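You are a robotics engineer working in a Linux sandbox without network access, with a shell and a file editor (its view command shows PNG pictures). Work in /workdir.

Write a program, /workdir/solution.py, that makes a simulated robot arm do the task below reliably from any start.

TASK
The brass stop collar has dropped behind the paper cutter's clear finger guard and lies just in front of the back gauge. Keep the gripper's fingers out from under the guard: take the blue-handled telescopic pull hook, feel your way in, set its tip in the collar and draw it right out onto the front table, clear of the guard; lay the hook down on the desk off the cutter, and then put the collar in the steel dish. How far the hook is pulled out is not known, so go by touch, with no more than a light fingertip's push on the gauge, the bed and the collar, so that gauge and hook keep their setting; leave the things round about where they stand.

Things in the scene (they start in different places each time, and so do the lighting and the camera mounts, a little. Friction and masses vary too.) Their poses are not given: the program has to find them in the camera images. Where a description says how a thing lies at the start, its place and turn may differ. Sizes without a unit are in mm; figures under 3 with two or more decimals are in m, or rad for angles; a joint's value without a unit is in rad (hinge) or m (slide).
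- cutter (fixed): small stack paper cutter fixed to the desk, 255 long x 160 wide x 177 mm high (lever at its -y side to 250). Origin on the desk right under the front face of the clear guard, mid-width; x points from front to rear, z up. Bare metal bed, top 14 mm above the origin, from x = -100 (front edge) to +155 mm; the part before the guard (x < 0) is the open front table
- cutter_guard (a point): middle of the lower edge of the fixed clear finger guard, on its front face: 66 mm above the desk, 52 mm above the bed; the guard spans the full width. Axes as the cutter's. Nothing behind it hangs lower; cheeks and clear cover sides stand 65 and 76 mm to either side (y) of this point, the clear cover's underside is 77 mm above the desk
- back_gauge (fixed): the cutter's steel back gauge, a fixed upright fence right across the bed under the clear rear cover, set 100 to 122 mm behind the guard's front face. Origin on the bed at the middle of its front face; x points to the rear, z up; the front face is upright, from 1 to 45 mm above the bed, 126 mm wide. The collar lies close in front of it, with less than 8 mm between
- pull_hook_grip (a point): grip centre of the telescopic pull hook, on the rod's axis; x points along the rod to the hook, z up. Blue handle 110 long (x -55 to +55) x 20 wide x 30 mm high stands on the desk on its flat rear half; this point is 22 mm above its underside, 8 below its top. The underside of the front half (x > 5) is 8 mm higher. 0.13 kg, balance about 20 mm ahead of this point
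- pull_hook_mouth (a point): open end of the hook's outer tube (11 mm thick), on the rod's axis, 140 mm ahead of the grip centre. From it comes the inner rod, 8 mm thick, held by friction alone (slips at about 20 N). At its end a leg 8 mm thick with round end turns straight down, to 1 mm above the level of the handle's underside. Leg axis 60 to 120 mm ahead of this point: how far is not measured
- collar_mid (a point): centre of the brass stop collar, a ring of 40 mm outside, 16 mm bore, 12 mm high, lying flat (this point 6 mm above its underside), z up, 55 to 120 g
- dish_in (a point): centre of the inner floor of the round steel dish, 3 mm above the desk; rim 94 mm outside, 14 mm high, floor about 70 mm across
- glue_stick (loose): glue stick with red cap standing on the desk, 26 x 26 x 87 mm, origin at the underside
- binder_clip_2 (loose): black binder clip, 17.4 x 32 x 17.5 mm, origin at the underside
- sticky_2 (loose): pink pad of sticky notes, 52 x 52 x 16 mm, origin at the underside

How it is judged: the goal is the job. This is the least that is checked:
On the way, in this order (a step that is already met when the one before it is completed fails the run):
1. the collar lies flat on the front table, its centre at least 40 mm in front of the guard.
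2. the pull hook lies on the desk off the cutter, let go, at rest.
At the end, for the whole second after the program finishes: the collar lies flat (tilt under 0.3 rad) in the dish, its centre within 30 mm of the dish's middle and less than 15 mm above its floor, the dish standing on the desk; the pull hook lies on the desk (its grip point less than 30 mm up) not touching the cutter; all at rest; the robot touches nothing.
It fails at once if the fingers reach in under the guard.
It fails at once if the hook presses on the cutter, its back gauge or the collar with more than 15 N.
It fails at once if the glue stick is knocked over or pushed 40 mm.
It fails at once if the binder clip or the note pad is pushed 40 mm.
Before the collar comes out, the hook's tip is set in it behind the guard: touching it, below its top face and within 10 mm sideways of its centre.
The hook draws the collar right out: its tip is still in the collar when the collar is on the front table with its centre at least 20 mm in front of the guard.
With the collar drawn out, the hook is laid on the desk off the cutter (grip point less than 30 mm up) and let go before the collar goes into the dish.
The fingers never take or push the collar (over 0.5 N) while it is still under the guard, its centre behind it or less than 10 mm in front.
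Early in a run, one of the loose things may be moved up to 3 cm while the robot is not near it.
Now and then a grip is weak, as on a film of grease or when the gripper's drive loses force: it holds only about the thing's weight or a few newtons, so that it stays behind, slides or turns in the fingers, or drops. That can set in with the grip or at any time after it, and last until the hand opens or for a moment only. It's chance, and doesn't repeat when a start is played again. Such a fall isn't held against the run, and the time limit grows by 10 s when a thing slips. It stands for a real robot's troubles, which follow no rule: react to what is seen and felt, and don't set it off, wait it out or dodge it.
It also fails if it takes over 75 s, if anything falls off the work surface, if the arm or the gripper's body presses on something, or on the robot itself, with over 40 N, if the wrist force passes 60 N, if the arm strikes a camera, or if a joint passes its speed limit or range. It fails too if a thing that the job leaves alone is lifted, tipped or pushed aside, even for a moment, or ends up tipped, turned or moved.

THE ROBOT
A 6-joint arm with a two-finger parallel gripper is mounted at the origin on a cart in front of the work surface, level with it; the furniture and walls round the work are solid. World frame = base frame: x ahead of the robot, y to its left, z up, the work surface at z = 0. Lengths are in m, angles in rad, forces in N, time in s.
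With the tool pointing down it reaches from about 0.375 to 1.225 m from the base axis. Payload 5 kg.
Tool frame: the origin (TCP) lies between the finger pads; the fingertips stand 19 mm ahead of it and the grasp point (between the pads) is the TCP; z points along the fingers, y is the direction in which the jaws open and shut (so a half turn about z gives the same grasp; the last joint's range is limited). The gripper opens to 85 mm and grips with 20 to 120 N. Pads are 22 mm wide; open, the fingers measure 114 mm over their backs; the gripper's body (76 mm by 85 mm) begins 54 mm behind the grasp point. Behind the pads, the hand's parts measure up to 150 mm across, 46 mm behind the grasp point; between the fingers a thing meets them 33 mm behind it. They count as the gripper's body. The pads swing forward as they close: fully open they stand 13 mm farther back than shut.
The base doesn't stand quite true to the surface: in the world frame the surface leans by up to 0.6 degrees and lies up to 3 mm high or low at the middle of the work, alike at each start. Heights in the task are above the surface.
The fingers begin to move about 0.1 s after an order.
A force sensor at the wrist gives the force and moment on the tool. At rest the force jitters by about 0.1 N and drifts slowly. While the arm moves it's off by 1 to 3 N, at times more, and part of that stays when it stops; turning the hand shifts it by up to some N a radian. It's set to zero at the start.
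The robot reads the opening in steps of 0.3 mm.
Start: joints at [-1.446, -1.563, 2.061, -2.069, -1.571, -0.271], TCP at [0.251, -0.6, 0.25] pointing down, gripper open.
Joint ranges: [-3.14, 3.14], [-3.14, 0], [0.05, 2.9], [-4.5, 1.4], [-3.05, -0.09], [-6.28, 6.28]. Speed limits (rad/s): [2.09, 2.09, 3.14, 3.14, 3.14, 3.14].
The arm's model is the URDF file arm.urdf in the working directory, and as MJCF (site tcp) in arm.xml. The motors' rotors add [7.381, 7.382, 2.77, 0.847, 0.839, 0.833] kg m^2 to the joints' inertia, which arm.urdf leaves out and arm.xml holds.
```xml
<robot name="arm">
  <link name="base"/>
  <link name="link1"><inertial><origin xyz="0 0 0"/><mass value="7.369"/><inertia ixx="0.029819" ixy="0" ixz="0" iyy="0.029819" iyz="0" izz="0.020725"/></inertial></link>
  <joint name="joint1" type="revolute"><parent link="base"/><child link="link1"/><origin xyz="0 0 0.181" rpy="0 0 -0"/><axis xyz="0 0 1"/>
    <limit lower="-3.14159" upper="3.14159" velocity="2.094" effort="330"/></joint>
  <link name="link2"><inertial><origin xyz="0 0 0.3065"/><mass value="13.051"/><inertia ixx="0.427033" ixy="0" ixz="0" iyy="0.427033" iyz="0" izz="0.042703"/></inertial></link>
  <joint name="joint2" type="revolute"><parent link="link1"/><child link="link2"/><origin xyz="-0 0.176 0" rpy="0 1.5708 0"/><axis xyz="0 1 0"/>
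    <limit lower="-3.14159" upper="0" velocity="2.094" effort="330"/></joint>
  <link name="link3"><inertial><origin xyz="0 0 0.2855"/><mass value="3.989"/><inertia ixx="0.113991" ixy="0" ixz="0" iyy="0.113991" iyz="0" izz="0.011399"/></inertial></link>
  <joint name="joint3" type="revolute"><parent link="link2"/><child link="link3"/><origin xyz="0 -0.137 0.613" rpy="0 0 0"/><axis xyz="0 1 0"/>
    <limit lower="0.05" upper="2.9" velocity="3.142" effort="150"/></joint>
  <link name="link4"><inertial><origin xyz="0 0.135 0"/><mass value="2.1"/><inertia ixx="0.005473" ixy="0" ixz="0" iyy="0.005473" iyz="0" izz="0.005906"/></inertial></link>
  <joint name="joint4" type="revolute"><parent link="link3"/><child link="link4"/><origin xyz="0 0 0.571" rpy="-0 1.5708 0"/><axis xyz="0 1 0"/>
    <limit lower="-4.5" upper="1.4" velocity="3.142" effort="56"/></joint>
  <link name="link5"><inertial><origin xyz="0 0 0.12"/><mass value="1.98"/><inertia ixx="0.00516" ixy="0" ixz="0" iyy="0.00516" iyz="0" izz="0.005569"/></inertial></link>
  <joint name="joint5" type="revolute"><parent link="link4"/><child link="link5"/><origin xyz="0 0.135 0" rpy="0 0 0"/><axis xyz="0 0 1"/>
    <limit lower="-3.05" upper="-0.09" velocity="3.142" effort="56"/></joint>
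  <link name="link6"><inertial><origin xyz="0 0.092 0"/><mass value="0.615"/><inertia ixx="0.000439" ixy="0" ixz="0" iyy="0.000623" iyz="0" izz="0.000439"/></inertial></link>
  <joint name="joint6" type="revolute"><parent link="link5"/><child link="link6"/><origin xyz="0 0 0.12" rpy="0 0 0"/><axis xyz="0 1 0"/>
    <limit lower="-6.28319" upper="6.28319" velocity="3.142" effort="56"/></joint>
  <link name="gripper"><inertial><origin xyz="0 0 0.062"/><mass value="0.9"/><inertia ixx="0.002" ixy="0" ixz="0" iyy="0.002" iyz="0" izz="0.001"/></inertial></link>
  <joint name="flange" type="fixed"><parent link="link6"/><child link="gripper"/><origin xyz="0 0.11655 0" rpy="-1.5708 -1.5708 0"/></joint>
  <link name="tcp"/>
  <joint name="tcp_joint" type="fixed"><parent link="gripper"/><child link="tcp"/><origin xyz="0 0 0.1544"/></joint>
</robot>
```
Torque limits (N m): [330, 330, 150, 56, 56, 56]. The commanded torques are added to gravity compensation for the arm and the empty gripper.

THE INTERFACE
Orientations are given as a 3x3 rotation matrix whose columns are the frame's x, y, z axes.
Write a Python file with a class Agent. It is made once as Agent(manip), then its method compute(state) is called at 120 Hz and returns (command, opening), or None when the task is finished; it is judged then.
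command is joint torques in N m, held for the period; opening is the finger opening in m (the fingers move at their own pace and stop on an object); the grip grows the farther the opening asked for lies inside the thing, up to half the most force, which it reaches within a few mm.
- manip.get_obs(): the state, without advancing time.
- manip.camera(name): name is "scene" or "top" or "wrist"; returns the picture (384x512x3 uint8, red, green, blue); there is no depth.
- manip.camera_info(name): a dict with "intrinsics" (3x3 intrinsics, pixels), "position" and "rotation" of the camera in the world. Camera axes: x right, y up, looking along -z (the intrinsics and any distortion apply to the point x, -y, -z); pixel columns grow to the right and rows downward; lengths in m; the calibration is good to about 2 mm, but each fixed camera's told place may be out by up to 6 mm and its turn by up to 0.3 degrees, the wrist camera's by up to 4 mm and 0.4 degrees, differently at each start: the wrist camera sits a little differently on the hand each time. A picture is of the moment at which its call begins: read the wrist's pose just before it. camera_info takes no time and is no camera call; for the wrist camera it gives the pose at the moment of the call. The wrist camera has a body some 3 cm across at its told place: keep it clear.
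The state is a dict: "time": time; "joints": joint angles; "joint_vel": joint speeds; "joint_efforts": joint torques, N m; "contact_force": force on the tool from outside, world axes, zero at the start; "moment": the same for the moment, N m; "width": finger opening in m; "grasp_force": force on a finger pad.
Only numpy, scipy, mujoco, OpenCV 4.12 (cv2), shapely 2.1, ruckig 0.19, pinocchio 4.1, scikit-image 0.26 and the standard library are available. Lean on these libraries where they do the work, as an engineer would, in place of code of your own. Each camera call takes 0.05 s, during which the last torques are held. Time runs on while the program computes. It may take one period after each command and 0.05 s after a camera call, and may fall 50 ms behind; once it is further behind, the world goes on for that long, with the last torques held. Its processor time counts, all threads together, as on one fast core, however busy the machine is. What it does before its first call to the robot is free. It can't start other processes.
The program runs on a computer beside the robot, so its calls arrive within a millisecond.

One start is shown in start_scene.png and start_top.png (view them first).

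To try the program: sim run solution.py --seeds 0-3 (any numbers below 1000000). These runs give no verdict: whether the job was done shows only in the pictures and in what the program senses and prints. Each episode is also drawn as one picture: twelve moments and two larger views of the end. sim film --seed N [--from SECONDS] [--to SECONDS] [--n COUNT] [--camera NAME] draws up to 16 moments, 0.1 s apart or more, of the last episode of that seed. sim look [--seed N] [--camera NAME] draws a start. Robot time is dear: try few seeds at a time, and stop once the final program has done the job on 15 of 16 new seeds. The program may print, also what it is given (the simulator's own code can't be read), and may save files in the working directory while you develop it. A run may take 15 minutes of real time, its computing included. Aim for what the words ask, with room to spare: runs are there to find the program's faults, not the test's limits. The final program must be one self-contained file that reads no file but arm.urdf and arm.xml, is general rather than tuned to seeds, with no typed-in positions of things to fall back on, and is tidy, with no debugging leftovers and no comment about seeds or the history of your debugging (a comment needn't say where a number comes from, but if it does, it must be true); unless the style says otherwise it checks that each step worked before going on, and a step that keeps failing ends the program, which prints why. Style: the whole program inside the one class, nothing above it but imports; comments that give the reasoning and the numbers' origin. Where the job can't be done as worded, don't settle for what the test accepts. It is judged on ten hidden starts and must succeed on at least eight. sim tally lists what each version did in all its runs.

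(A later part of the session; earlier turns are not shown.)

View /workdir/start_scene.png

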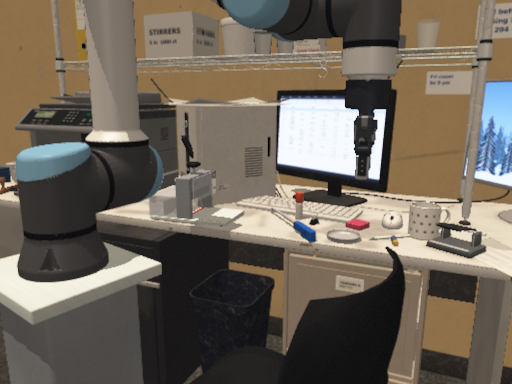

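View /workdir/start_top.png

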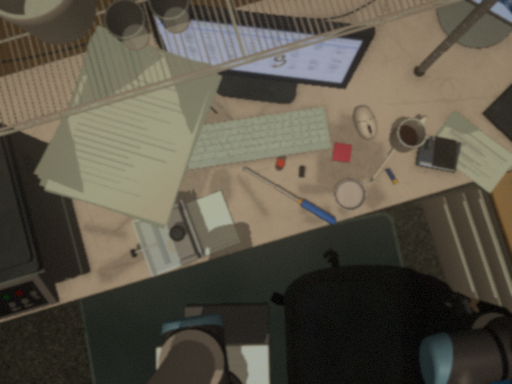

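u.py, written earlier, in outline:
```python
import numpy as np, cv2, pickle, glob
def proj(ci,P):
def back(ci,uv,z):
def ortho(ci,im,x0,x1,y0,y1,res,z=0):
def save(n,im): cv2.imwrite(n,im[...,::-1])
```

```bash
cd /workdir; cat > solution.py <<'E'
from collections import deque

import cv2
import numpy as np
import pinocchio as pin
import ruckig
from scipy.interpolate import CubicSpline
from scipy.optimize import least_squares
from scipy.spatial.transform import Rotation


class Agent:
    """Draws the stop collar out of the paper cutter with the pull hook and puts it in the dish.

    The job is one generator, job(), advanced once per control period. Poses are 4x4 matrices,
    lengths are in m. The hook's frame is its grip point, the cutter's lies on the desk under the
    guard, both as the task describes them.
    """

    class Failed(Exception):
        """A step keeps failing; the text says which."""

    class Slipped(Exception):
        """The hook no longer sits in the fingers as it was taken."""

    # Arm, from the task.
    PERIOD = 1 / 120
    ROTORS = np.array([7.381, 7.382, 2.77, 0.847, 0.839, 0.833])
    JOINT_SPEEDS = np.array([2.09, 2.09, 3.14, 3.14, 3.14, 3.14])
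    TORQUES = np.array([330, 330, 150, 56, 56, 56])
    # Servo bandwidths in rad/s: stiff to track, soft (about 1 N/mm) while the jaws close, because
    # the pads swing forward and would press the thing onto its support.
    STIFF, SOFT = 30.0, 8.0

    # Things, from the task.
    BED = 0.014                     # bed above the desk
    TABLE, HALF_BED = 0.100, 0.080  # depth of the front table, half the bed's width
    COLLAR_R, COLLAR_H = 0.020, 0.012
    AXIS = 0.022                    # rod axis above the handle's underside
    LEG, LEG_R = 0.021, 0.004       # tip below the rod axis, radius of leg and inner rod
    MOUTH, TUBE_R = 0.140, 0.0055
    REACH_MID, REACH_SPREAD = 0.230, 0.030  # grip point to leg: 140 + (60 to 120) mm
    DISH_R, DISH_H = 0.047, 0.014
    # Landmarks, measured in wrist pictures: the red cutting strip in the bed and the brass
    # ferrule at the front of the handle.
    STRIP_X, STRIP_LENGTH = 0.042, 0.128
    FERRULE_X = 0.062

    # The hand leans back while it holds the hook. That keeps camera and wrist away from the
    # cutter's head and lets the camera see the rod.
    HOOK_LEAN = 0.5
    # TCP in the hook's frame: the pads then press at the balance point, 20 mm ahead of the grip
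    # point, and their lowest corner stays 6 mm above the desk.
    HOOK_HOLD = (0.016, 0.0, 0.006)
    # The handle is carried 21 mm up, just clear of bed, dish and clip, and the tip is raised and
    # lowered by pitching. A handle that slips so falls only a little way, guided by the fingers.
    CARRY = 0.021
    # Tip above the bed: between the collar's top (12 mm) and the 25 mm at which the rod meets the
    # guard when passing over; deep in the bore but off the bed when drawing.
    PASS, DRAW = 0.018, 0.003
    DRAWN_X = -0.063  # collar's centre when out: 23 mm past the mark, 17 mm of table to spare
    # Contact is felt in the wrist moment, whose noise is about 0.015 N m, since the force is off
    # by newtons in motion. The tip has a lever of 0.25 m or more, so a touch is at most 0.5 N.
    TOUCH, HOOK_BUMP, HAND_BUMP = 0.12, 0.6, 2.5

    def __init__(self, manip):
        self.manip = manip
        self.model = pin.buildModelFromUrdf("arm.urdf")
        self.model.armature[:] = self.ROTORS
        self.data = self.model.createData()
        self.tcp = self.model.getFrameId("tcp")
        self.state = None
        self.q_ref, self.v_ref, self.a_ref = None, np.zeros(6), np.zeros(6)
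        self.integral = np.zeros(6)
        self.bandwidth = self.STIFF
        self.coast = False
        self.opening = 0.085
        self.moments = deque(maxlen=10)
        self.tare = np.zeros(3)
        self.mount = np.zeros(6)      # wrist camera's shift and turn against its told pose
        self.cutter = np.eye(4)
        self.reach = self.REACH_MID   # grip point to leg, until the gauge has been felt
        self.reach_spread = self.REACH_SPREAD
        self.in_hand = None           # hook in the tool frame
        self.ferrule_pixel = None     # where the held hook's ferrule belongs in the picture
        self.glue = None
        self.steps = self.job()

    # ------------------------------------------------------------------ control

    def compute(self, state):
        self.state = state
        if self.q_ref is None:
            self.q_ref = np.array(state["joints"])
        self.moments.append(self.outside_moment())
        try:
            next(self.steps)
        except StopIteration:
            return None
        except self.Failed as reason:
            self.report(f"giving up: {reason}")
            return None
        return self.torques(), self.opening

    def torques(self):
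        """Computed torque with PID feedback; the robot adds gravity compensation itself."""
        q, v, w = self.state["joints"], self.state["joint_vel"], self.bandwidth
        error = self.q_ref - q
        if w == self.STIFF:
            self.integral += 0.2 * w ** 3 * error * self.PERIOD
        accel = self.a_ref + self.integral
        if not self.coast:  # torques held through a camera call must carry no feedback noise
            accel = accel + w * w * error + 1.7 * w * (self.v_ref - v)
        tau = pin.rnea(self.model, self.data, q, self.v_ref, accel).copy()
        tau -= pin.computeGeneralizedGravity(self.model, self.data, q)
        return np.clip(tau, -0.8 * self.TORQUES, 0.8 * self.TORQUES)

    def outside_moment(self):
        """The wrist moment less the weight and inertia of the last link and the hand."""
        q = self.state["joints"]
        pin.rnea(self.model, self.data, q, self.v_ref, self.a_ref)
        own = self.data.f[6].angular.copy()
        pin.forwardKinematics(self.model, self.data, q)
        return self.state["moment"] + self.data.oMi[6].rotation @ own

    def report(self, text):
        print(f"{self.state['time']:5.1f} s  {text}")

    # ------------------------------------------------------------------ geometry

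    @staticmethod
    def pose(position=(0, 0, 0), yaw=0.0, pitch=0.0, roll=0.0):
        """A pose whose x axis heads along yaw and rises by pitch."""
        T = np.eye(4)
        T[:3, :3] = Rotation.from_euler("ZYX", [yaw, -pitch, roll]).as_matrix()
        T[:3, 3] = position
        return T

    def hand(self, position, heading, lean, camera_low=False):
        """Tool pose with the fingers pointing down and, by lean, forward along heading."""
        return self.pose(position, heading, lean, np.pi) @ self.pose(yaw=np.pi * camera_low)

    @staticmethod
    def apply(T, points):
        return np.asarray(points, float) @ T[:3, :3].T + T[:3, 3]

    @staticmethod
    def heading(T):
        return np.arctan2(T[1, 0], T[0, 0])

    @staticmethod
    def along(yaw):
        return np.array([np.cos(yaw), np.sin(yaw), 0.0])

    def raised(self, T, height):
        return self.pose((0, 0, height)) @ T

    def in_cutter(self, points):
        return self.apply(np.linalg.inv(self.cutter), points)

    def desk(self):
        return self.cutter[2, 3]

    def support(self, points):
        """Height of what lies under the points, the cutter's bed or the desk."""
        p = self.in_cutter(points)
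        on_bed = (p[..., 0] > -self.TABLE) & (abs(p[..., 1]) < self.HALF_BED)
        return self.desk() + self.BED * on_bed

    def tool(self, q=None):
        pin.framesForwardKinematics(self.model, self.data, self.state["joints"] if q is None else q)
        return self.data.oMf[self.tcp].homogeneous.copy()

    def joints_for(self, T, q):
        """Newton inverse kinematics from the nearby configuration q."""
        for _ in range(20):
            now = self.tool(q)
            error = np.r_[T[:3, 3] - now[:3, 3], pin.log3(T[:3, :3] @ now[:3, :3].T)]
            if abs(error).max() < 1e-7:
                break
            J = pin.computeFrameJacobian(self.model, self.data, q, self.tcp, pin.LOCAL_WORLD_ALIGNED)
            q = q + np.linalg.solve(J, error)
        margin = np.minimum(q - self.model.lowerPositionLimit, self.model.upperPositionLimit - q)
        if abs(error).max() > 1e-5 or margin.min() < 0.03:
            raise self.Failed(f"the hand cannot reach {T[:3, 3].round(3)}")
        return q

    # ------------------------------------------------------------------ motion

    def wait(self, seconds):
        end = self.state["time"] + seconds
        while self.state["time"] < end:
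            yield

    def halt(self):
        self.q_ref = np.array(self.state["joints"])
        self.v_ref, self.a_ref = np.zeros(6), np.zeros(6)

    def travel(self, goal, speed, accel, limit, lever=0.1, spin=0.0, watch=False):
        """Straight move; stops and returns True when the wrist moment changes by more than limit.

        Speed and accel also bound a point at the distance lever from the TCP. Spin is the part of
        the turn made about the tool's own axis. With watch, the held hook is looked at on the way.
        """
        start = self.tool(self.q_ref)
        shift = goal[:3, 3] - start[:3, 3]
        turn = pin.log3((goal @ self.pose(yaw=-spin))[:3, :3] @ start[:3, :3].T)
        knots, joints = np.linspace(0, 1, 9), [self.q_ref]
        for u in knots[1:]:
            T = np.eye(4)
            T[:3, :3] = pin.exp3(u * turn) @ start[:3, :3] @ pin.exp3(np.array([0, 0, u * spin]))
            T[:3, 3] = start[:3, 3] + u * shift
            joints.append(self.joints_for(T, joints[-1]))
        path = CubicSpline(knots, joints)
        length = max(np.linalg.norm(shift), lever * np.linalg.norm(turn), 1e-4)
        # Joints use at most 80 % of their speed limit and take at least 0.3 s to reach it.
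        rate = 0.8 / max((abs(path(knots, 1)) / self.JOINT_SPEEDS).max(), 1e-4)
        ramp = min(accel / length, rate / 0.3)
        request, profile = ruckig.InputParameter(1), ruckig.Trajectory(1)
        request.current_position, request.target_position = [0.0], [1.0]
        request.max_velocity = [min(speed / length, rate)]
        request.max_acceleration, request.max_jerk = [ramp], [10 * ramp]
        ruckig.Ruckig(1).calculate(request, profile)

        began = looked = self.state["time"]
        while True:
            now = self.state["time"]
            if np.linalg.norm(np.mean(list(self.moments)[-3:], axis=0) - self.tare) > limit:
                self.halt()
                return True
            (u,), (du,), (ddu,) = profile.at_time(min(now - began, profile.duration))
            self.q_ref, self.v_ref = path(u), path(u, 1) * du
            self.a_ref = path(u, 1) * ddu + path(u, 2) * du * du
            if now - began >= profile.duration:
                return False
            if watch and now - looked > 0.4 and abs(ddu) < 1e-9:  # held torques suit steady motion
                looked = now
                yield from self.check_hook()
            else:
                yield

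    def move(self, goal, speed=0.6, accel=2.0, spin=0.0):
        """Move through free space without the hook."""
        if (yield from self.travel(goal, speed, accel, self.HAND_BUMP, spin=spin)):
            raise self.Failed("the hand met something on its way")

    def feel(self, goal, speed, lever=0.1, limit=TOUCH):
        """Creep to goal; on a touch ease off 1 mm and return the tool's pose at the touch."""
        yield from self.wait(0.1)
        self.tare = np.mean(self.moments, axis=0)
        start = self.tool(self.q_ref)
        if not (yield from self.travel(goal, speed, 0.2, limit, lever)):
            return None
        touch = self.tool()
        shift, turn = start[:3, 3] - touch[:3, 3], pin.log3(start[:3, :3] @ touch[:3, :3].T)
        share = 0.001 / max(np.linalg.norm(shift), lever * np.linalg.norm(turn), 0.001)
        eased = touch.copy()
        eased[:3, :3] = pin.exp3(share * turn) @ touch[:3, :3]
        eased[:3, 3] += share * shift
        yield from self.travel(eased, 0.05, 1.0, np.inf, lever)
        return touch

    def set_jaws(self, opening):
        """Order an opening and wait until the fingers have come to rest."""
        self.opening = opening
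        yield from self.wait(0.15)  # they start 0.1 s after the order
        for _ in range(30):
            width = self.state["width"]
            yield from self.wait(0.04)
            if abs(self.state["width"] - width) < 0.0005:
                break

    def grip(self, width):
        """Close the jaws; True if they stop on a thing of about this width."""
        self.bandwidth = self.SOFT
        yield from self.set_jaws(0.0)
        yield from self.wait(0.05)
        self.halt()
        self.bandwidth = self.STIFF
        return self.holds(width)

    def holds(self, width):
        return abs(self.state["width"] - width) < 0.004

    # ------------------------------------------------------------------ pictures

    def picture(self, name="wrist"):
        self.coast = True
        yield
        view = dict(self.manip.camera_info(name), name=name)
        view["tool"] = self.tool(self.manip.get_obs()["joints"])
        view["image"] = self.manip.camera(name).astype(np.float32)
        self.coast = False
        self.state = self.manip.get_obs()
        return view

    def camera_pose(self, view):
        position, R = np.asarray(view["position"]), np.asarray(view["rotation"])
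        if view["name"] == "wrist":
            position, R = position + R @ self.mount[:3], R @ pin.exp3(self.mount[3:])
        return position, R * [1, -1, -1]

    def project(self, view, points):
        position, R = self.camera_pose(view)
        p = (np.asarray(points) - position) @ R @ np.transpose(view["intrinsics"])
        return p[..., :2] / p[..., 2:]

    def on_plane(self, view, pixels, plane):
        """Where the pixels' rays meet the xy plane of a pose, in that pose's frame."""
        position, R = self.camera_pose(view)
        pixels = np.asarray(pixels, float)
        rays = np.concatenate([pixels, np.ones_like(pixels[..., :1])], axis=-1)
        rays = rays @ np.linalg.inv(view["intrinsics"]).T @ R.T @ plane[:3, :3]
        origin = self.apply(np.linalg.inv(plane), position)
        return origin - rays * origin[2] / rays[..., 2:]

    def rectify(self, view, image, plane, xs, ys):
        """The image as seen on a grid in a pose's xy plane; NaN outside the picture."""
        grid = np.stack(np.broadcast_arrays(xs[:, None], ys, 0.0), axis=-1)
        pixels = self.project(view, self.apply(plane, grid)).astype(np.float32)
        return cv2.remap(image, pixels, None, cv2.INTER_LINEAR, borderValue=(np.nan,) * 3)

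    @staticmethod
    def excess(view, high, low):
        """How far one colour channel exceeds another, as a ratio so that shadows drop out."""
        a, b = view["image"][..., high], view["image"][..., low]
        return (a - b) / (a + b + 12)  # the 12 grey levels keep noise in the dark from counting

    @staticmethod
    def blobs(mask, least):
        """Pixel lists (column, row) of the mask's connected parts, largest first."""
        _, labels, stats, _ = cv2.connectedComponentsWithStats(mask.astype(np.uint8))
        found = []
        for k in 1 + np.argsort(-stats[1:, 4]):
            left, top, width, height, area = stats[k]
            if area >= least:
                rows, cols = np.nonzero(labels[top:top + height, left:left + width] == k)
                found.append(np.c_[cols + left, rows + top])
        return found

    def footprint(self, view, pixels, plane):
        """A blob laid on a plane: world pose with x along its long side, length and width."""
        p = self.on_plane(view, pixels, plane)[:, :2]
        axes = np.linalg.eigh(np.cov(p.T))[1][:, ::-1]
        length, width = np.ptp(p @ axes, axis=0)
        middle = self.pose((*p.mean(axis=0), 0), np.arctan2(axes[1, 0], axes[0, 0]))
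        return plane @ middle, length, width

    def brass_blobs(self, view, least):
        """Brass has a green-over-blue excess of about 0.5, desk and bed stay below 0.2."""
        return self.blobs((self.excess(view, 1, 2) > 0.3) & (self.excess(view, 0, 1) > 0), least)

    def brass_outline(self, view, blob):
        """Convex outline of a brass blob to a fraction of a pixel."""
        low = np.maximum(blob.min(axis=0) - 4, 0)
        high = blob.max(axis=0) + 5
        patch = view["image"][low[1]:high[1], low[0]:high[0]]
        # Green less the share that the light's tint explains is linear in the brass coverage.
        rim = np.concatenate([patch[0], patch[-1], patch[:, 0], patch[:, -1]])
        tint = np.clip(np.median(rim[:, 1] / (rim[:, 2] + 1)), 0.9, 1.45)
        brass = patch[..., 1] - tint * patch[..., 2]
        level = 0.5 * np.percentile(brass[blob[:, 1] - low[1], blob[:, 0] - low[0]], 30)
        fine = cv2.resize(brass, None, fx=4, fy=4, interpolation=cv2.INTER_LINEAR)
        parts = self.blobs(fine > level, 1)
        hull = cv2.convexHull(parts[0].astype(np.int32))[:, 0]
        return (hull + 0.5) / 4 - 0.5 + low

    # ------------------------------------------------------------------ finding the cutter

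    def find_strip(self, view):
        """Pixels of the red strip's ends, the cutter's -y end first; None if it is not in view."""
        bed = self.pose((0, 0, self.desk() + self.BED))
        red = self.excess(view, 0, 1)
        for blob in self.blobs((red > 0.25) & (self.excess(view, 1, 2) < 0.2), 40):
            strip, length, width = self.footprint(view, blob, bed)
            if not (0.09 < length < 0.15 and width < 0.02):
                continue
            # The head hides the strip from all sides but the front, which settles left and right.
            if self.apply(np.linalg.inv(strip), view["position"])[1] < 0:
                strip = strip @ self.pose(yaw=np.pi)
            xs, ys = np.arange(-0.085, 0.085, 0.0005), np.arange(-0.012, 0.0121, 0.0005)
            patch = np.nan_to_num(self.rectify(view, red, strip, xs, ys))
            patch = np.maximum(patch - 0.1, 0)  # the bed's own tint
            profile = patch.sum(axis=1)
            body = profile > 0.5 * np.median(profile[abs(xs) < 0.04])
            line = np.polyfit(xs[body], patch[body] @ ys / profile[body], 1)
            ends = xs[body][[0, -1]]
            return self.project(view, self.apply(strip, np.c_[ends, np.polyval(line, ends), [0, 0]]))
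        return None

    def place_cutter(self, view, ends):
        """The cutter's pose from one sighting of the strip."""
        first, last = self.on_plane(view, ends, self.pose((0, 0, self.desk() + self.BED)))
        yaw = np.arctan2(*(last - first)[1::-1]) - np.pi / 2
        origin = (first + last) / 2 - self.STRIP_X * self.along(yaw)
        self.cutter = self.pose(origin + [0, 0, self.desk()], yaw)

    def calibrate(self, sightings):
        """Fit the cutter's pose and the wrist camera's mount together to sightings of the strip.

        A mount error of 4 mm would use up all the play of the leg in the bore. It changes sign
        when the hand makes a half turn, so sightings from both ways round reveal it.
        """
        ends = [[self.STRIP_X, side * self.STRIP_LENGTH / 2, self.BED] for side in (-1, 1)]
        spread = np.r_[[0.002] * 3, [0.0035] * 3]  # half the task's bounds on the mount

        def misfit(x):
            self.cutter, self.mount = self.pose(x[:3], x[3]), x[4:]
            errors = [self.project(view, self.apply(self.cutter, ends)) - seen
                      for view, seen in sightings]
            return np.r_[np.ravel(errors) / 0.4, self.mount / spread, x[2] / 0.003]

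        start = np.r_[self.cutter[:3, 3], self.heading(self.cutter), self.mount]
        errors = misfit(least_squares(misfit, start, method="lm", x_scale=0.003).x)
        return abs(errors[:-7]).max() * 0.4

    # ------------------------------------------------------------------ finding the collar

    def find_collar(self, view, near, radius):
        """Centre of the underside of the collar, lying within radius of near; None if not seen."""
        angles = np.linspace(0, 2 * np.pi, 48, endpoint=False)
        circle = np.c_[np.cos(angles), np.sin(angles), 0 * angles]
        shape = np.r_[circle * self.COLLAR_R, circle * self.COLLAR_R + [0, 0, self.COLLAR_H]]
        directions = circle[::3, :2].T
        for blob in self.brass_blobs(view, 150):
            level = self.pose((0, 0, near[2] + self.COLLAR_H / 2))
            guess = self.on_plane(view, blob.mean(axis=0), level)
            if np.linalg.norm(guess[:2] - near[:2]) > radius:
                continue
            extent = (self.brass_outline(view, blob) @ directions).max(axis=0)

            def misfit(x):  # x[2] is the outline's growth in pixels through blur
                outline = self.project(view, shape + [x[0], x[1], near[2]])
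                return (outline @ directions).max(axis=0) + x[2] - extent

            fit = least_squares(misfit, [*guess[:2], 0], x_scale=[0.001, 0.001, 1], loss="soft_l1")
            size = np.ptp(self.project(view, shape + [*fit.x[:2], near[2]]), axis=0).max()
            if abs(fit.x[2]) + fit.fun.std() < 0.12 * size:
                return np.r_[fit.x[:2], near[2]]
        return None

    def find_gauge(self, view, collar):
        """The gauge's x in the cutter's frame, from the lower edge of its dark face."""
        x, y, _ = self.in_cutter(collar)
        at_gauge = x > 0.062  # 100 - 20 - 8 mm, less what this view can be out by
        xs = np.arange(x + 0.008, x + 0.040, 0.0005) if at_gauge else np.arange(0.088, 0.134, 0.0005)
        ys = np.arange(-0.05, 0.05, 0.002)
        plane = self.cutter @ self.pose((0, 0, self.BED + 0.001))
        grey = self.rectify(view, view["image"].mean(axis=2), plane, xs, ys[abs(ys - y) > 0.028])
        profile = np.median(grey, axis=1)
        dark = profile[-6:].mean()
        # Coming from the dark side, stop halfway up to the bed, which is about twice as bright.
        level = dark + min(0.5 * (np.median(profile[:16]) - dark), 0.6 * dark)
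        edge = xs[np.nonzero(profile >= min(level, profile.max()))[0][-1]]
        return edge

    # ------------------------------------------------------------------ finding the hook

    def find_handle(self, view):
        """Rough pose of the hook lying on the desk, from the top camera."""
        blue = (self.excess(view, 2, 0) > 0.25) & (self.excess(view, 2, 1) > 0.12)
        for blob in self.blobs(blue, 60):
            hook, length, width = self.footprint(view, blob, self.pose((0, 0, self.AXIS)))
            if 0.085 < length < 0.135 and width < 0.04:
                ends = self.rectify(view, self.excess(view, 0, 2), hook,
                                    np.array([-1, 1]) * self.FERRULE_X, np.zeros(1))
                return hook @ self.pose(yaw=np.pi * (ends[0, 0] > ends[1, 0]))
        raise self.Failed("no blue handle in the top picture")

    def find_ferrule(self, view):
        """Pixel of the ferrule, the brass that borders the blue handle, and the handle's pixels."""
        blue = (self.excess(view, 2, 0) > 0.3) & (self.excess(view, 2, 1) > 0.15)
        brass = self.brass_blobs(view, 30)
        for handle in self.blobs(blue, 400):
            for blob in brass:
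                gap = np.linalg.norm(handle - blob.mean(axis=0), axis=1).min()
                if len(blob) < 1200 and gap < 0.7 * np.sqrt(len(blob)) + 3:
                    m = cv2.moments(self.brass_outline(view, blob).astype(np.float32))
                    return np.array([m["m10"], m["m01"]]) / m["m00"], handle
        return None, None

    def find_hook(self, view, guess):
        """The hook's pose, given a guess that is right in height and pitch; None if not seen."""
        pixel, handle = self.find_ferrule(view)
        if pixel is None:
            return None
        ferrule = self.on_plane(view, pixel, guess)
        back = ferrule - self.on_plane(view, handle, guess).mean(axis=0)
        rough = guess @ self.pose(ferrule, np.arctan2(back[1], back[0]))
        # Swing a line about the ferrule until both edges of tube and inner rod fall on edges in
        # the picture. Averaging along the rod first blurs the ragged edges of shadows away.
        step = 0.0002
        xs, ys = np.arange(0.014, 0.132, 0.001), np.arange(-0.04, 0.04, step)
        patch = self.rectify(view, np.log(view["image"] + 8), rough, xs, ys)
        patch += 2 * (patch - patch.mean(axis=2, keepdims=True))  # stress colour: steel on beige
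        edges = np.clip(np.nan_to_num(patch[:, 4:] - patch[:, :-4]), -0.2, 0.2)
        radii = np.where(xs < self.MOUTH - self.FERRULE_X, self.TUBE_R, self.LEG_R)
        slopes = np.arange(-0.22, 0.22, 0.001)
        score = np.zeros(len(slopes))
        for side in (-1, 1):
            columns = np.rint((slopes[:, None] * xs + side * radii - ys[2]) / step).astype(int)
            sampled = edges[np.arange(len(xs)), columns]
            for part in np.array_split(sampled, 4, axis=1):
                score += np.sqrt(np.linalg.norm(part.mean(axis=1), axis=1))
        best = slopes[np.argmax(np.convolve(score, np.hanning(9), "same"))]
        return rough @ self.pose(yaw=np.arctan(best)) @ self.pose((-self.FERRULE_X, 0, 0))

    def resting(self, hook):
        """The pose in which a hook at this place and heading lies on desk and bed."""
        flat = self.pose((*hook[:2, 3], 0), self.heading(hook))
        xs = np.r_[np.linspace(-0.055, 0.055, 23), self.reach]
        depths = np.where(xs[:-1] < 0.006, self.AXIS, self.AXIS - 0.008)
        needed = self.support(self.apply(flat, np.outer(xs, [1, 0, 0]))) + np.r_[depths, self.LEG]
        pitches = np.arange(-0.02, 0.1, 0.001)
        heights = (needed - pitches[:, None] * xs).max(axis=1)
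        k = np.argmin(heights + 0.02 * pitches)  # the balance point sinks as low as it can
        return self.pose((*hook[:2, 3], heights[k]), self.heading(hook), pitches[k])

    # ------------------------------------------------------------------ finding dish and glue

    def find_dish(self, view, near, radius, step):
        """Best place for the dish's rim within radius of near, and the share of the rim seen."""
        plane = self.pose((*near[:2], self.desk() + self.DISH_H))
        margin = int(self.DISH_R / step) + 2
        count = int(radius / step)
        axis = np.arange(-count - margin, count + margin + 1) * step
        grey = self.rectify(view, view["image"].mean(axis=2), plane, axis, axis)
        gx, gy = np.gradient(np.log(grey + 8))
        score = 0.0
        angles = np.linspace(0, 2 * np.pi, 40, endpoint=False)
        for c, s in zip(np.cos(angles), np.sin(angles)):
            i, j = (margin + round(self.DISH_R * k / step) for k in (c, s))
            window = np.s_[i - 0:i + 2 * count + 1, j:j + 2 * count + 1]
            across = gx[window] * c + gy[window] * s
            sideways = gy[window] * c - gx[window] * s
            score = score + np.clip(np.nan_to_num(across - abs(sideways)) / 0.03, 0, 1)
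        # A mug's rim is as large, but the inside of the dish is bright.
        inside = cv2.blur(np.nan_to_num(grey), (int(0.04 / step),) * 2)[margin:-margin, margin:-margin]
        score = cv2.GaussianBlur(score * (inside > 0.35 * np.nanmedian(grey)), (3, 3), 0) / len(angles)
        i, j = np.unravel_index(np.argmax(score), score.shape)
        return np.array([near[0] + (i - count) * step, near[1] + (j - count) * step, self.desk()]), score[i, j]

    def note_glue(self, view):
        """Note where the glue stick stands, the one loose thing tall enough to meet the hand."""
        cap = (self.excess(view, 0, 1) > 0.35) & (self.excess(view, 1, 2) > 0)
        for blob in self.blobs(cap, 200):
            top, length, width = self.footprint(view, blob, self.pose((0, 0, self.desk() + 0.076)))
            if 0.02 < width and length < 0.06:
                self.glue = top[:3, 3]
                return

    def glue_clearance(self, start, end):
        """Distance of the glue stick from a stretch of the hand's way."""
        if self.glue is None:
            return np.inf
        way, offset = (end - start)[:2], (self.glue - start)[:2]
        return np.linalg.norm(offset - way * np.clip(offset @ way / (way @ way + 1e-9), 0, 1))

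    # ------------------------------------------------------------------ looking at the cutter

    def at_cutter(self, position, lean, camera_low=False):
        return self.cutter @ self.hand(position, 0.0, lean, camera_low)

    def survey(self, hook):
        """Look across the desk from above the hook, turning until the strip is in view."""
        ahead = self.heading(self.tool()) + np.pi  # the way the camera faces with the hand as it is
        ahead = np.arctan2(np.sin(ahead), np.cos(ahead))
        for turn in (0.0, -0.6, 0.6):
            place = hook[:3, 3] + 0.15 * self.along(ahead + turn) + [0, 0, 0.21]
            yield from self.move(self.hand(place, ahead + turn, 0.5, camera_low=True))
            view = yield from self.picture()
            ends = self.find_strip(view)
            if ends is not None:
                self.place_cutter(view, ends)
                return
        raise self.Failed("the cutter's red strip is not to be seen")

    def look_under_guard(self):
        """Return a view of the whole bed from below the guard, then turn the camera up again."""
        # The camera is then 190 mm before the guard and 105 mm above the bed: the steepest view,
        # and so the best for depth, in which the guard's edge clears a collar at the gauge.
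        self.opening = 0.085
        yield from self.move(self.at_cutter((-0.05, 0, 0.087), 0.8, camera_low=True))
        low = yield from self.picture()
        spin = np.copysign(np.pi, -self.q_ref[5] - 1.0)
        yield from self.move(self.at_cutter((-0.115, 0, 0.11), 0.5), spin=spin)
        return low

    def locate_collar(self, low):
        """The collar's place on the bed and the gauge's x in the cutter's frame."""
        collar = self.find_collar(low, self.apply(self.cutter, (0.03, 0, self.BED)), 0.11)
        if collar is None:
            raise self.Failed("the collar is not to be seen on the cutter's bed")
        return collar, self.find_gauge(low, collar)

    def measure_cutter(self):
        """Cutter, camera mount, collar and gauge from three views along the cutter's middle."""
        yield from self.move(self.at_cutter((-0.07, 0, 0.15), 0.45, camera_low=True))
        views = [(yield from self.picture())]
        ends = self.find_strip(views[0])
        if ends is not None:
            self.place_cutter(views[0], ends)
        low = yield from self.look_under_guard()
        views += [low, (yield from self.picture())]
        sightings = [(view, self.find_strip(view)) for view in views]
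        if any(ends is None for _, ends in sightings[1:]):
            raise self.Failed("the cutter's red strip is not to be seen from close by")
        error = self.calibrate([s for s in sightings if s[1] is not None])
        self.report(f"cutter at {self.cutter[:3, 3].round(3)}, fitted to {error:.1f} px")
        if error > 3:
            raise self.Failed("the views of the cutter disagree")
        return low

    # ------------------------------------------------------------------ handling the hook

    def hook_pose(self):
        return self.tool(self.q_ref) @ self.in_hand

    def tip(self, tool=None):
        hook = self.hook_pose() if tool is None else tool @ self.in_hand
        return self.apply(hook, (self.reach, 0, -self.LEG))

    def tool_for_tip(self, point, height, yaw):
        """Tool pose that has the tip at height above the bed over point, the handle at CARRY."""
        pitch = (self.BED + height + self.LEG - self.CARRY - self.AXIS) / self.reach
        hook = self.pose((*point[:2], self.desk() + self.BED + height), yaw, pitch)
        return hook @ self.pose((-self.reach, 0, self.LEG)) @ np.linalg.inv(self.in_hand)

    def check_hook(self):
        """Raise Slipped unless the hook is in the fingers as it was taken."""
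        pixel, _ = self.find_ferrule((yield from self.picture()))
        # 2.5 px are 1.3 mm of sliding.
        if pixel is None or not self.holds(0.02) or np.linalg.norm(pixel - self.ferrule_pixel) > 2.5:
            self.halt()
            raise self.Slipped("the hook has moved in the fingers")

    def carry(self, goal, speed=0.2):
        """Move the hook where it should meet nothing."""
        if (yield from self.travel(goal, speed, 1.0, self.HOOK_BUMP, self.reach, watch=True)):
            raise self.Slipped("the hook met something on its way")

    def take_hook(self, hook):
        """Grip the hook that lies about at this pose and lift it a little; return where it lay."""
        hold = self.hand(self.HOOK_HOLD, 0.0, self.HOOK_LEAN)
        for _ in range(6):
            view = yield from self.picture()
            self.note_glue(view)
            seen = self.find_hook(view, self.resting(hook))
            if seen is None:  # step back for a wider view
                yield from self.move(self.raised(self.tool(self.q_ref), 0.04), 0.2)
                continue
            hook = self.resting(seen)
            goal = hook @ hold
            goal[2, 3] = max(goal[2, 3], self.support(self.apply(hook, (0.03, 0, 0))) + 0.026)
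            offset = self.apply(np.linalg.inv(hook), self.tool()[:3, 3]) - self.HOOK_HOLD
            skew = np.linalg.norm(pin.log3(goal[:3, :3] @ self.tool()[:3, :3].T))
            # The jaws open only 7 mm to either side of the handle since the dish may be next to
            # it, so the hand comes down only after a look from right above.
            self.opening = 0.034
            if abs(offset[1]) > 0.004 or abs(offset[0]) > 0.02 or offset[2] > 0.05 or skew > 0.15:
                if offset[2] < 0.025:
                    yield from self.move(self.raised(self.tool(self.q_ref), 0.03 - offset[2]), 0.2)
                yield from self.move(self.raised(goal, 0.035))
                continue
            if abs(self.state["width"] - self.opening) > 0.002:
                yield from self.set_jaws(self.opening)
            self.tare = np.mean(self.moments, axis=0)
            yield from self.travel(goal, 0.08, 0.8, self.HOOK_BUMP)
            if not (yield from self.grip(0.02)):
                self.report(f"the jaws closed to {self.state['width'] * 1000:.0f} mm, not on the handle")
                yield from self.set_jaws(max(0.034, self.state["width"] + 0.008))
                yield from self.move(self.raised(goal, 0.035), 0.2)
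                continue
            # Closing shifts the hook a little, so measure it again, now against the hand.
            view = yield from self.picture()
            self.ferrule_pixel, _ = self.find_ferrule(view)
            seen = self.find_hook(view, hook)
            if seen is not None:
                self.in_hand = np.linalg.inv(view["tool"]) @ seen
                yield from self.travel(self.raised(self.tool(self.q_ref), self.DRAW), 0.05, 0.8, np.inf)
                yield from self.wait(0.08)
                self.tare = np.mean(self.moments, axis=0)
                return hook
            yield from self.set_jaws(0.034)
        raise self.Failed("cannot get hold of the hook")

    def retake_hook(self, reason):
        """Set a slipping hook down where it is, let go and take it anew."""
        self.report(f"{reason}; taking it again")
        hook = self.hook_pose()
        if self.holds(0.02):
            down = self.tool(self.q_ref)
            down[2, 3] = min(down[2, 3], self.support(self.apply(hook, (0.03, 0, 0))) + 0.029)
            yield from self.travel(down, 0.03, 0.5, 1.5 * self.HOOK_BUMP)
        yield from self.set_jaws(0.034)
        self.tare = np.mean(self.moments, axis=0)
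        yield from self.take_hook(hook)

    def level_hook(self, touch):
        """Correct the hook's pitch in the hand so that its tip is on the bed at this tool pose."""
        error = self.desk() + self.BED - self.tip(touch)[2]
        self.in_hand = self.in_hand @ self.pose(pitch=error / self.reach)
        return error

    def plan_line(self, collar, home):
        """Heading of the straight line along which the hook goes in and draws the collar out.

        The line leads back to where the handle lay, which is free desk, as far as the cheeks and
        the glue stick allow.
        """
        x, y, _ = self.in_cutter(collar)
        best = (np.inf, 0.0)
        for turn in np.arange(-0.3, 0.3, 0.005):
            way = self.along(self.heading(self.cutter) + turn)
            out = collar - way * (x - self.DRAWN_X) / np.cos(turn)
            # The collar passes the cheeks (65 mm) and ends on the table with 10 mm to spare.
            beyond = max(abs(y - max(x, 0) * np.tan(turn)) - 0.035, abs(self.in_cutter(out)[1]) - 0.045, 0)
            # The closed hand is 65 mm to its side, the glue stick 13 mm.
            crowded = max(0.1 - self.glue_clearance(out - 0.31 * way, out), 0)
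            astray = abs(np.cross(way, home[:3, 3] - collar)[2])
            best = min(best, (100 * beyond + 10 * crowded + astray, turn))
        return self.heading(self.cutter) + best[1]

    def on_line(self, collar, yaw, x):
        """The point of the hook's line that has this x in the cutter's frame."""
        run = (x - self.in_cutter(collar)[0]) / np.cos(yaw - self.heading(self.cutter))
        return collar + run * self.along(yaw)

    def lift_tip(self, height):
        yield from self.carry(self.tool_for_tip(self.tip(), height, self.heading(self.hook_pose())), 0.1)

    def set_tip_in_collar(self, collar, gauge, yaw):
        """Feel the bed for the tip's height, the gauge for the hook's length, then the bore."""
        def over(x, height):
            return self.tool_for_tip(self.on_line(collar, yaw, x), height, yaw)

        # Whatever its length, the tip is over the front table here, and not over the collar.
        collar_x = self.in_cutter(collar)[0]
        table_x = -0.05 if collar_x > -0.01 else collar_x + 0.035
        # A tip that fell may be on the collar, 12 mm higher than thought, and still has to pass
        # under the guard; so it comes out lower than it goes in.
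        height = self.COLLAR_H + 0.0025
        yield from self.lift_tip(height)
        yield from self.carry(over(table_x, height))
        view = yield from self.picture()
        yield from self.check_hook()
        on_bed = yield from self.feel(over(table_x, -0.016), 0.02, self.reach)
        yield from self.check_hook()
        if on_bed is None:
            raise self.Slipped("the hook gave way on the bed")
        error = self.level_hook(on_bed)
        self.report(f"bed felt, the tip is {error * 1000:+.1f} mm from where it was thought")

        yield from self.carry(over(table_x, self.PASS), 0.1)
        margin = self.reach_spread + 0.010
        yield from self.carry(over(gauge - self.LEG_R - margin, self.PASS), 0.12)
        at_gauge = yield from self.feel(over(gauge - self.LEG_R + margin, self.PASS), 0.02)
        yield from self.check_hook()
        if at_gauge is None:
            raise self.Slipped("the hook gave way on the gauge")
        short = gauge - self.LEG_R - self.in_cutter(self.tip(at_gauge))[0]
        self.reach += short / np.cos(yaw - self.heading(self.cutter))
        self.reach_spread = 0.0
        self.level_hook(on_bed)
        self.report(f"gauge felt, the hook is pulled out {(self.reach - self.MOUTH) * 1000:.0f} mm")

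        # The leg has 4 mm of play in the bore; if it lands on the ring, try that far to each side.
        for dx, dy in ((0, 0), (-1, 0), (1, 0), (0, 1), (0, -1), (-1, 1), (-1, -1), (1, 1), (1, -1)):
            spot = self.apply(self.pose(collar, yaw), (0.005 * dx, 0.005 * dy, 0))
            yield from self.carry(self.tool_for_tip(spot, self.PASS - 0.002, yaw), 0.1)
            down = yield from self.feel(self.tool_for_tip(spot, -0.006, yaw), 0.02, self.reach,
                                        2 * self.TOUCH)
            yield from self.check_hook()
            if down is None:
                raise self.Slipped("the hook gave way at the collar")
            depth = self.tip(down)[2] - self.desk() - self.BED
            self.report(f"tip down to {depth * 1000:.1f} mm above the bed")
            if depth < 0.005:
                return depth
            yield from self.lift_tip(self.PASS - 0.002)
        raise self.Failed("the tip does not find the collar's bore")

    def draw_collar(self, collar, yaw, floor):
        """Pull along the line until the collar, which trails the leg by its play, is out."""
        yield from self.lift_tip(floor + self.DRAW)
        end = self.on_line(collar, yaw, self.DRAWN_X - 0.004)
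        yield from self.carry(self.tool_for_tip(end, self.DRAW, yaw), 0.09)
        yield from self.check_hook()
        # Free the leg from the bore's wall, or it would tip the collar on its way up.
        yield from self.carry(self.tool_for_tip(end + 0.003 * self.along(yaw), self.DRAW, yaw), 0.05)

    def lay_hook_down(self, home):
        """Back to the place it came from, which is known to be free, and let go."""
        yield from self.lift_tip(self.PASS)
        yield from self.carry(self.tool_for_tip(self.apply(home, (self.reach, 0, 0)), self.PASS,
                                                self.heading(home)))
        down = home @ np.linalg.inv(self.in_hand)
        yield from self.check_hook()
        yield from self.carry(self.raised(down, 0.007), 0.1)
        yield from self.feel(self.raised(down, -0.004), 0.02, limit=2 * self.TOUCH)
        yield from self.set_jaws(0.034)
        self.tare = np.mean(self.moments, axis=0)
        yield from self.move(self.raised(self.tool(self.q_ref), 0.05))

    def use_hook(self, hook, collar, gauge):
        """Take the hook, draw the collar out, lay the hook down; resume a step after a slip."""
        self.opening = 0.06
        yield from self.move(hook @ self.hand((0.03, 0, 0.085), 0.0, self.HOOK_LEAN))
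        home = yield from self.take_hook(hook)
        yaw = self.plan_line(collar, home)
        floor, drawn = None, False
        for _ in range(5):
            try:
                if floor is None:
                    floor = yield from self.set_tip_in_collar(collar, gauge, yaw)
                if not drawn:
                    yield from self.draw_collar(collar, yaw, floor)
                    drawn = True
                yield from self.lay_hook_down(home)
            except self.Slipped as reason:
                yield from self.retake_hook(reason)
                floor = floor and 0.0
                continue
            seen = self.find_hook((yield from self.picture()), home)
            if seen is not None and self.in_cutter(self.apply(seen, (self.reach, 0, 0)))[0] < -0.105:
                return home, self.on_line(collar, yaw, self.DRAWN_X)
            if seen is not None and np.linalg.norm(seen[:2] - home[:2]) < 0.03:
                return home, self.on_line(collar, yaw, self.DRAWN_X)
            self.report("the hook does not lie where it was put")
            yield from self.take_hook(home)
        raise self.Failed("the hook keeps slipping")

    # ------------------------------------------------------------------ handling the collar

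    def look_for_collar(self, near, heading):
        """Look straight down on the place where the collar should lie."""
        yield from self.move(self.hand(near - 0.03 * self.along(heading) + [0, 0, 0.075], heading, 0.35))
        view = yield from self.picture()
        collar = self.find_collar(view, near, 0.15)
        if collar is not None and abs(self.support(collar) - near[2]) > 0.005:
            collar = self.find_collar(view, np.r_[collar[:2], self.support(collar)], 0.03)
        return collar

    def take_collar(self, collar, heading):
        """Grip the collar; True if it is still in the fingers once lifted."""
        # With this lean the camera clears the cutter's head; the pads' lowest corner is then
        # 22 mm below the TCP and 4 mm behind it, so the collar's centre is put near that corner.
        grasp = self.hand(collar - 0.002 * self.along(heading) + [0, 0, 0.022], heading, 0.35)
        self.opening = 0.054
        yield from self.move(self.raised(grasp, 0.012), 0.3)
        touch = yield from self.feel(self.raised(grasp, -0.010), 0.025, limit=2 * self.TOUCH)
        # The pads swing about 3 mm forward as they close from here to the collar's 40 mm.
        yield from self.move(self.raised(grasp if touch is None else touch, 0.004), 0.1)
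        yield from self.grip(2 * self.COLLAR_R)
        self.held_at = self.tool()[2, 3] - collar[2]
        up = self.tool(self.q_ref)
        up[2, 3] = self.desk() + 0.062
        yield from self.travel(up, 0.2, 1.5, np.inf)
        return self.holds(2 * self.COLLAR_R)

    def collar_to_dish(self, collar, home, dish):
        heading = self.heading(self.cutter)
        for _ in range(4):
            held = yield from self.take_collar(collar, heading)
            if held:
                height = self.tool()[2, 3]
                if self.support(collar) > self.desk() + 0.005:
                    yield from self.move(self.hand((*home[:2, 3], height), heading, 0.35), 0.35)
                look = dish - 0.04 * self.along(heading)
                yield from self.move(self.hand((*look[:2], height), heading, 0.35), 0.35)
                view = yield from self.picture()
                dish, seen = self.find_dish(view, dish, 0.025, 0.001)
                self.report(f"dish {dish} {seen}")
                over = self.hand(dish - 0.002 * self.along(heading) + [0, 0, 0.003 + self.held_at], heading, 0.35)
                yield from self.move(self.raised(over, 0.03), 0.3)
                yield from self.move(self.raised(over, 0.008), 0.3)
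                yield from self.feel(self.raised(over, -0.008), 0.025, limit=2 * self.TOUCH)
                yield from self.set_jaws(0.05)
                yield from self.move(self.raised(over, 0.04), 0.3)
                collar = dish + [0, 0, 0.003]
            collar = yield from self.look_for_collar(collar, heading)
            if collar is None:
                raise self.Failed("the collar is lost")
            if np.linalg.norm((collar - dish)[:2]) < 0.02:
                self.report(f"the collar lies in the dish, {np.linalg.norm((collar - dish)[:2]) * 1000:.0f} mm from its middle")
                return
        raise self.Failed("the collar keeps slipping")

    # ------------------------------------------------------------------ the job

    def job(self):
        top = yield from self.picture("top")
        hook = self.find_handle(top)
        self.tare = np.mean(self.moments, axis=0)
        yield from self.survey(hook)
        low = yield from self.measure_cutter()
        for _ in range(2):
            collar, gauge = self.locate_collar(low)
            self.report(f"collar {self.in_cutter(collar).round(4)} gauge {gauge:.4f}")
            hook, expected = yield from self.use_hook(hook, collar, gauge)
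            self.opening = 0.054
            collar = yield from self.look_for_collar(expected, self.heading(self.cutter))
            if collar is not None and self.in_cutter(collar)[0] < -0.045:
                break
            self.report("the collar has not come right out")
            yield from self.move(self.at_cutter((-0.115, 0, 0.13), 0.5, camera_low=True),
                                 spin=np.copysign(np.pi, -self.q_ref[5] - 1.0))
            low = yield from self.look_under_guard()
        else:
            raise self.Failed("the collar does not come out")
        self.report(f"collar out at {self.in_cutter(collar).round(4)} expected {self.in_cutter(expected).round(4)}")
        dish, seen = self.find_dish((yield from self.picture("top")), hook[:3, 3], 0.35, 0.0025)
        self.report(f"dish {dish} {seen}")
        yield from self.collar_to_dish(collar, hook, dish)
E
cat > t1.py <<'E'
from u import *
from solution import Agent
import time
np.set_printoptions(precision=4,suppress=True)
def V(n,ci,im): return dict(ci,name=n,image=im.astype('f'))
for f in sorted(glob.glob('d/snap*')):
    st,o=pickle.load(open(f,'rb')); a=Agent(None); v=V('top',*o['top'])
    h=a.find_handle(v); t=time.time(); print(h[:3,3],a.heading(h),a.find_dish(v,h[:3,3],0.35,0.0025),time.time()-t)
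for f in sorted(glob.glob('d/ex1*')):
    log,sh=pickle.load(open(f,'rb')); a=Agent(None); vs=[V(*s[:3]) for s in sh]
    S=[(vs[i],a.find_strip(vs[i])) for i in (3,4,5)]
    for v,e in S:
        p=a.on_plane(v,e,a.pose((0,0,.014))); print(' len',np.linalg.norm(p[0]-p[1]),p.mean(0))
    a.place_cutter(*S[0]); t=time.time(); print(a.calibrate(S),a.cutter[:3,3],a.heading(a.cutter),a.mount,time.time()-t)
    for i in (4,5):
        c,g=a.locate_collar(vs[i]); print(' collar',a.in_cutter(c),g,g-a.in_cutter(c)[0]-.02)
    for i in (2,6,7,8,9,10):
        t=time.time();h=a.find_hook(vs[i],a.pose((0,0,0.022+(i==10)*.018))); print('  hook',h[:3,3],a.heading(h).round(4),a.find_ferrule(vs[i])[0],round(time.time()-t,3))
    a.note_glue(vs[7]);print(a.glue)
E
python t1.py
```

```text
[ 0.5203 -0.3155  0.022 ] 0.9779567093220232 (array([ 0.7303, -0.5705,  0.    ]), np.float64(0.6509294924357734)) 0.11446809768676758
[ 0.5048 -0.2695  0.022 ] 1.024816533376203 (array([ 0.5723, -0.322 ,  0.    ]), np.float64(0.8802459312708436)) 0.06913232803344727
[ 0.5114 -0.2931  0.022 ] 1.114874590809272 (array([ 0.6114, -0.3706,  0.    ]), np.float64(0.7546998478649758)) 0.06515765190124512
[ 0.5158 -0.283   0.022 ] 1.050196919434353 (array([ 0.6058, -0.343 ,  0.    ]), np.float64(0.7392060050828959)) 0.05875372886657715
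[ 0.5044 -0.2749  0.022 ] 1.0081861773003586 (array([ 0.5794, -0.3449,  0.    ]), np.float64(0.8739427932204528)) 0.06771993637084961
[ 0.5099 -0.2912  0.022 ] 0.9430926098574783 (array([ 0.5724, -0.3737,  0.    ]), np.float64(0.8204244256692815)) 0.07062315940856934
[ 0.5048 -0.2708  0.022 ] 1.095142864131115 (array([ 0.7223, -0.5708,  0.    ]), np.float64(0.8058026172638403)) 0.07009696960449219
[ 0.509  -0.2964  0.022 ] 1.0372368984765292 (array([ 0.579 , -0.3539,  0.    ]), np.float64(0.8554365592768957)) 0.06391453742980957
 len 0.1170000976389663 [0.4714 0.1192 0.    ]
 len 0.11850000010725717 [0.47   0.1241 0.    ]
 len 0.12200004004003014 [0.4684 0.13   0.    ]
1.5184626299550814 [0.4825 0.0841 0.0004] 1.9219706693451817 [-0.      0.0059  0.0191 -0.0075 -0.0018  0.0014] 0.011451959609985352
 collar [ 0.0942 -0.0376  0.014 ] 0.12067260982380668 0.006500000000000023
 collar [ 0.096  -0.0382  0.014 ] 0.12146316725849224 0.005500000000000008
  hook [ 0.5081 -0.2823  0.022 ] 1.0322 [269.5642 109.4224] 0.032
  hook [ 0.4996 -0.2985  0.022 ] 1.0329 [289.7959 270.2408] 0.022
  hook [ 0.5028 -0.2962  0.022 ] 1.0392 [302.8339 232.9637] 0.022
  hook [ 0.504 -0.296  0.022] 1.0397 [315.8392 228.5902] 0.023
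  hook [ 0.4953 -0.2905  0.022 ] 1.076 [294.4349 228.1427] 0.023
  hook [ 0.495  -0.2903  0.04  ] 1.0734 [294.3782 228.1827] 0.023
[ 0.6852 -0.2086  0.0764]
 len 0.1270000383960351 [0.4821 0.0885 0.    ]
 len 0.13300033101136924 [0.4823 0.0934 0.    ]
 len 0.137000299078439 [0.481 0.099 0.   ]
1.7678632388261803 [0.4934 0.0408 0.001 ] 1.7235798698198908 [-0.      0.0042  0.0007  0.0023  0.0063 -0.0045] 0.008779048919677734
 collar [0.0957 0.0235 0.014 ] 0.12073692265939004 0.005000000000000022
 collar [0.0963 0.0239 0.014 ] 0.12381065934932889 0.007500000000000024
  hook [ 0.5185 -0.3154  0.022 ] 0.9894 [284.7478 113.0061] 0.024
  hook [ 0.5295 -0.2988  0.022 ] 0.9906 [280.1463 227.8184] 0.024
  hook [ 0.531  -0.2983  0.022 ] 0.9923 [288.7228 175.4427] 0.026
  hook [ 0.5318 -0.2985  0.022 ] 0.9949 [297.6066 155.4109] 0.038
  hook [ 0.5327 -0.2989  0.022 ] 0.9904 [299.4233 155.2208] 0.037
  hook [ 0.5325 -0.2988  0.04  ] 0.9885 [299.7385 155.2009] 0.038
[ 0.6495 -0.2141  0.077 ]
 len 0.12950023146321787 [0.4775 0.0898 0.    ]
 len 0.13200008139092828 [0.476  0.0948 0.    ]
 len 0.13650000000001727 [0.4737 0.101  0.    ]
0.21398730096422014 [0.4853 0.0431 0.0034] 1.7313751356604936 [-0.      0.0021  0.0012  0.0003 -0.0009  0.0006] 0.017025470733642578
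 collar [0.0905 0.009  0.014 ] 0.11696542939630616 0.006500000000000023
 collar [0.0902 0.0089 0.014 ] 0.11617415766432312 0.006000000000000009
  hook [ 0.508  -0.2783  0.022 ] 1.01 [287.4131 112.8076] 0.037
  hook [ 0.5129 -0.2837  0.022 ] 1.0695 [277.6502 246.3539] 0.035
  hook [ 0.5135 -0.2831  0.022 ] 1.0718 [285.2452 200.6367] 0.039
  hook [ 0.5124 -0.2823  0.022 ] 1.0509 [292.8416 187.5982] 0.038
  hook [ 0.5163 -0.2843  0.022 ] 1.0533 [300.3816 187.3023] 0.036
  hook [ 0.5164 -0.2843  0.04  ] 1.0581 [300.3543 187.2995] 0.038
[ 0.6438 -0.1988  0.0794]
 len 0.13000002889593132 [0.4727 0.0841 0.    ]
 len 0.13250000161159892 [0.4715 0.0872 0.    ]
 len 0.13450000020569855 [0.4702 0.0904 0.    ]
0.2043676067665956 [0.4847 0.0395 0.0023] 1.839102329829092 [ 0.      0.0009 -0.0014  0.0014 -0.0011  0.    ] 0.008183479309082031
 collar [ 0.0811 -0.0217  0.014 ] 0.10561225724769124 0.0045000000000000075
 collar [ 0.0811 -0.0217  0.014 ] 0.1055824718896223 0.004500000000000021
  hook [ 0.5114 -0.2862  0.022 ] 1.124 [284.3544 117.4711] 0.02
  hook [ 0.4925 -0.2856  0.022 ] 1.1202 [259.193  245.9541] 0.018
  hook [ 0.4932 -0.2849  0.022 ] 1.123 [260.176  199.0344] 0.02
  hook [ 0.4934 -0.2846  0.022 ] 1.1225 [261.1313 185.009 ] 0.022
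  hook [ 0.5124 -0.2916  0.022 ] 1.1121 [300.1534 181.1173] 0.021
  hook [ 0.5089 -0.2943  0.04  ] 1.1206 [295.5092 188.4366] 0.021
[ 0.6436 -0.1882  0.0783]
```

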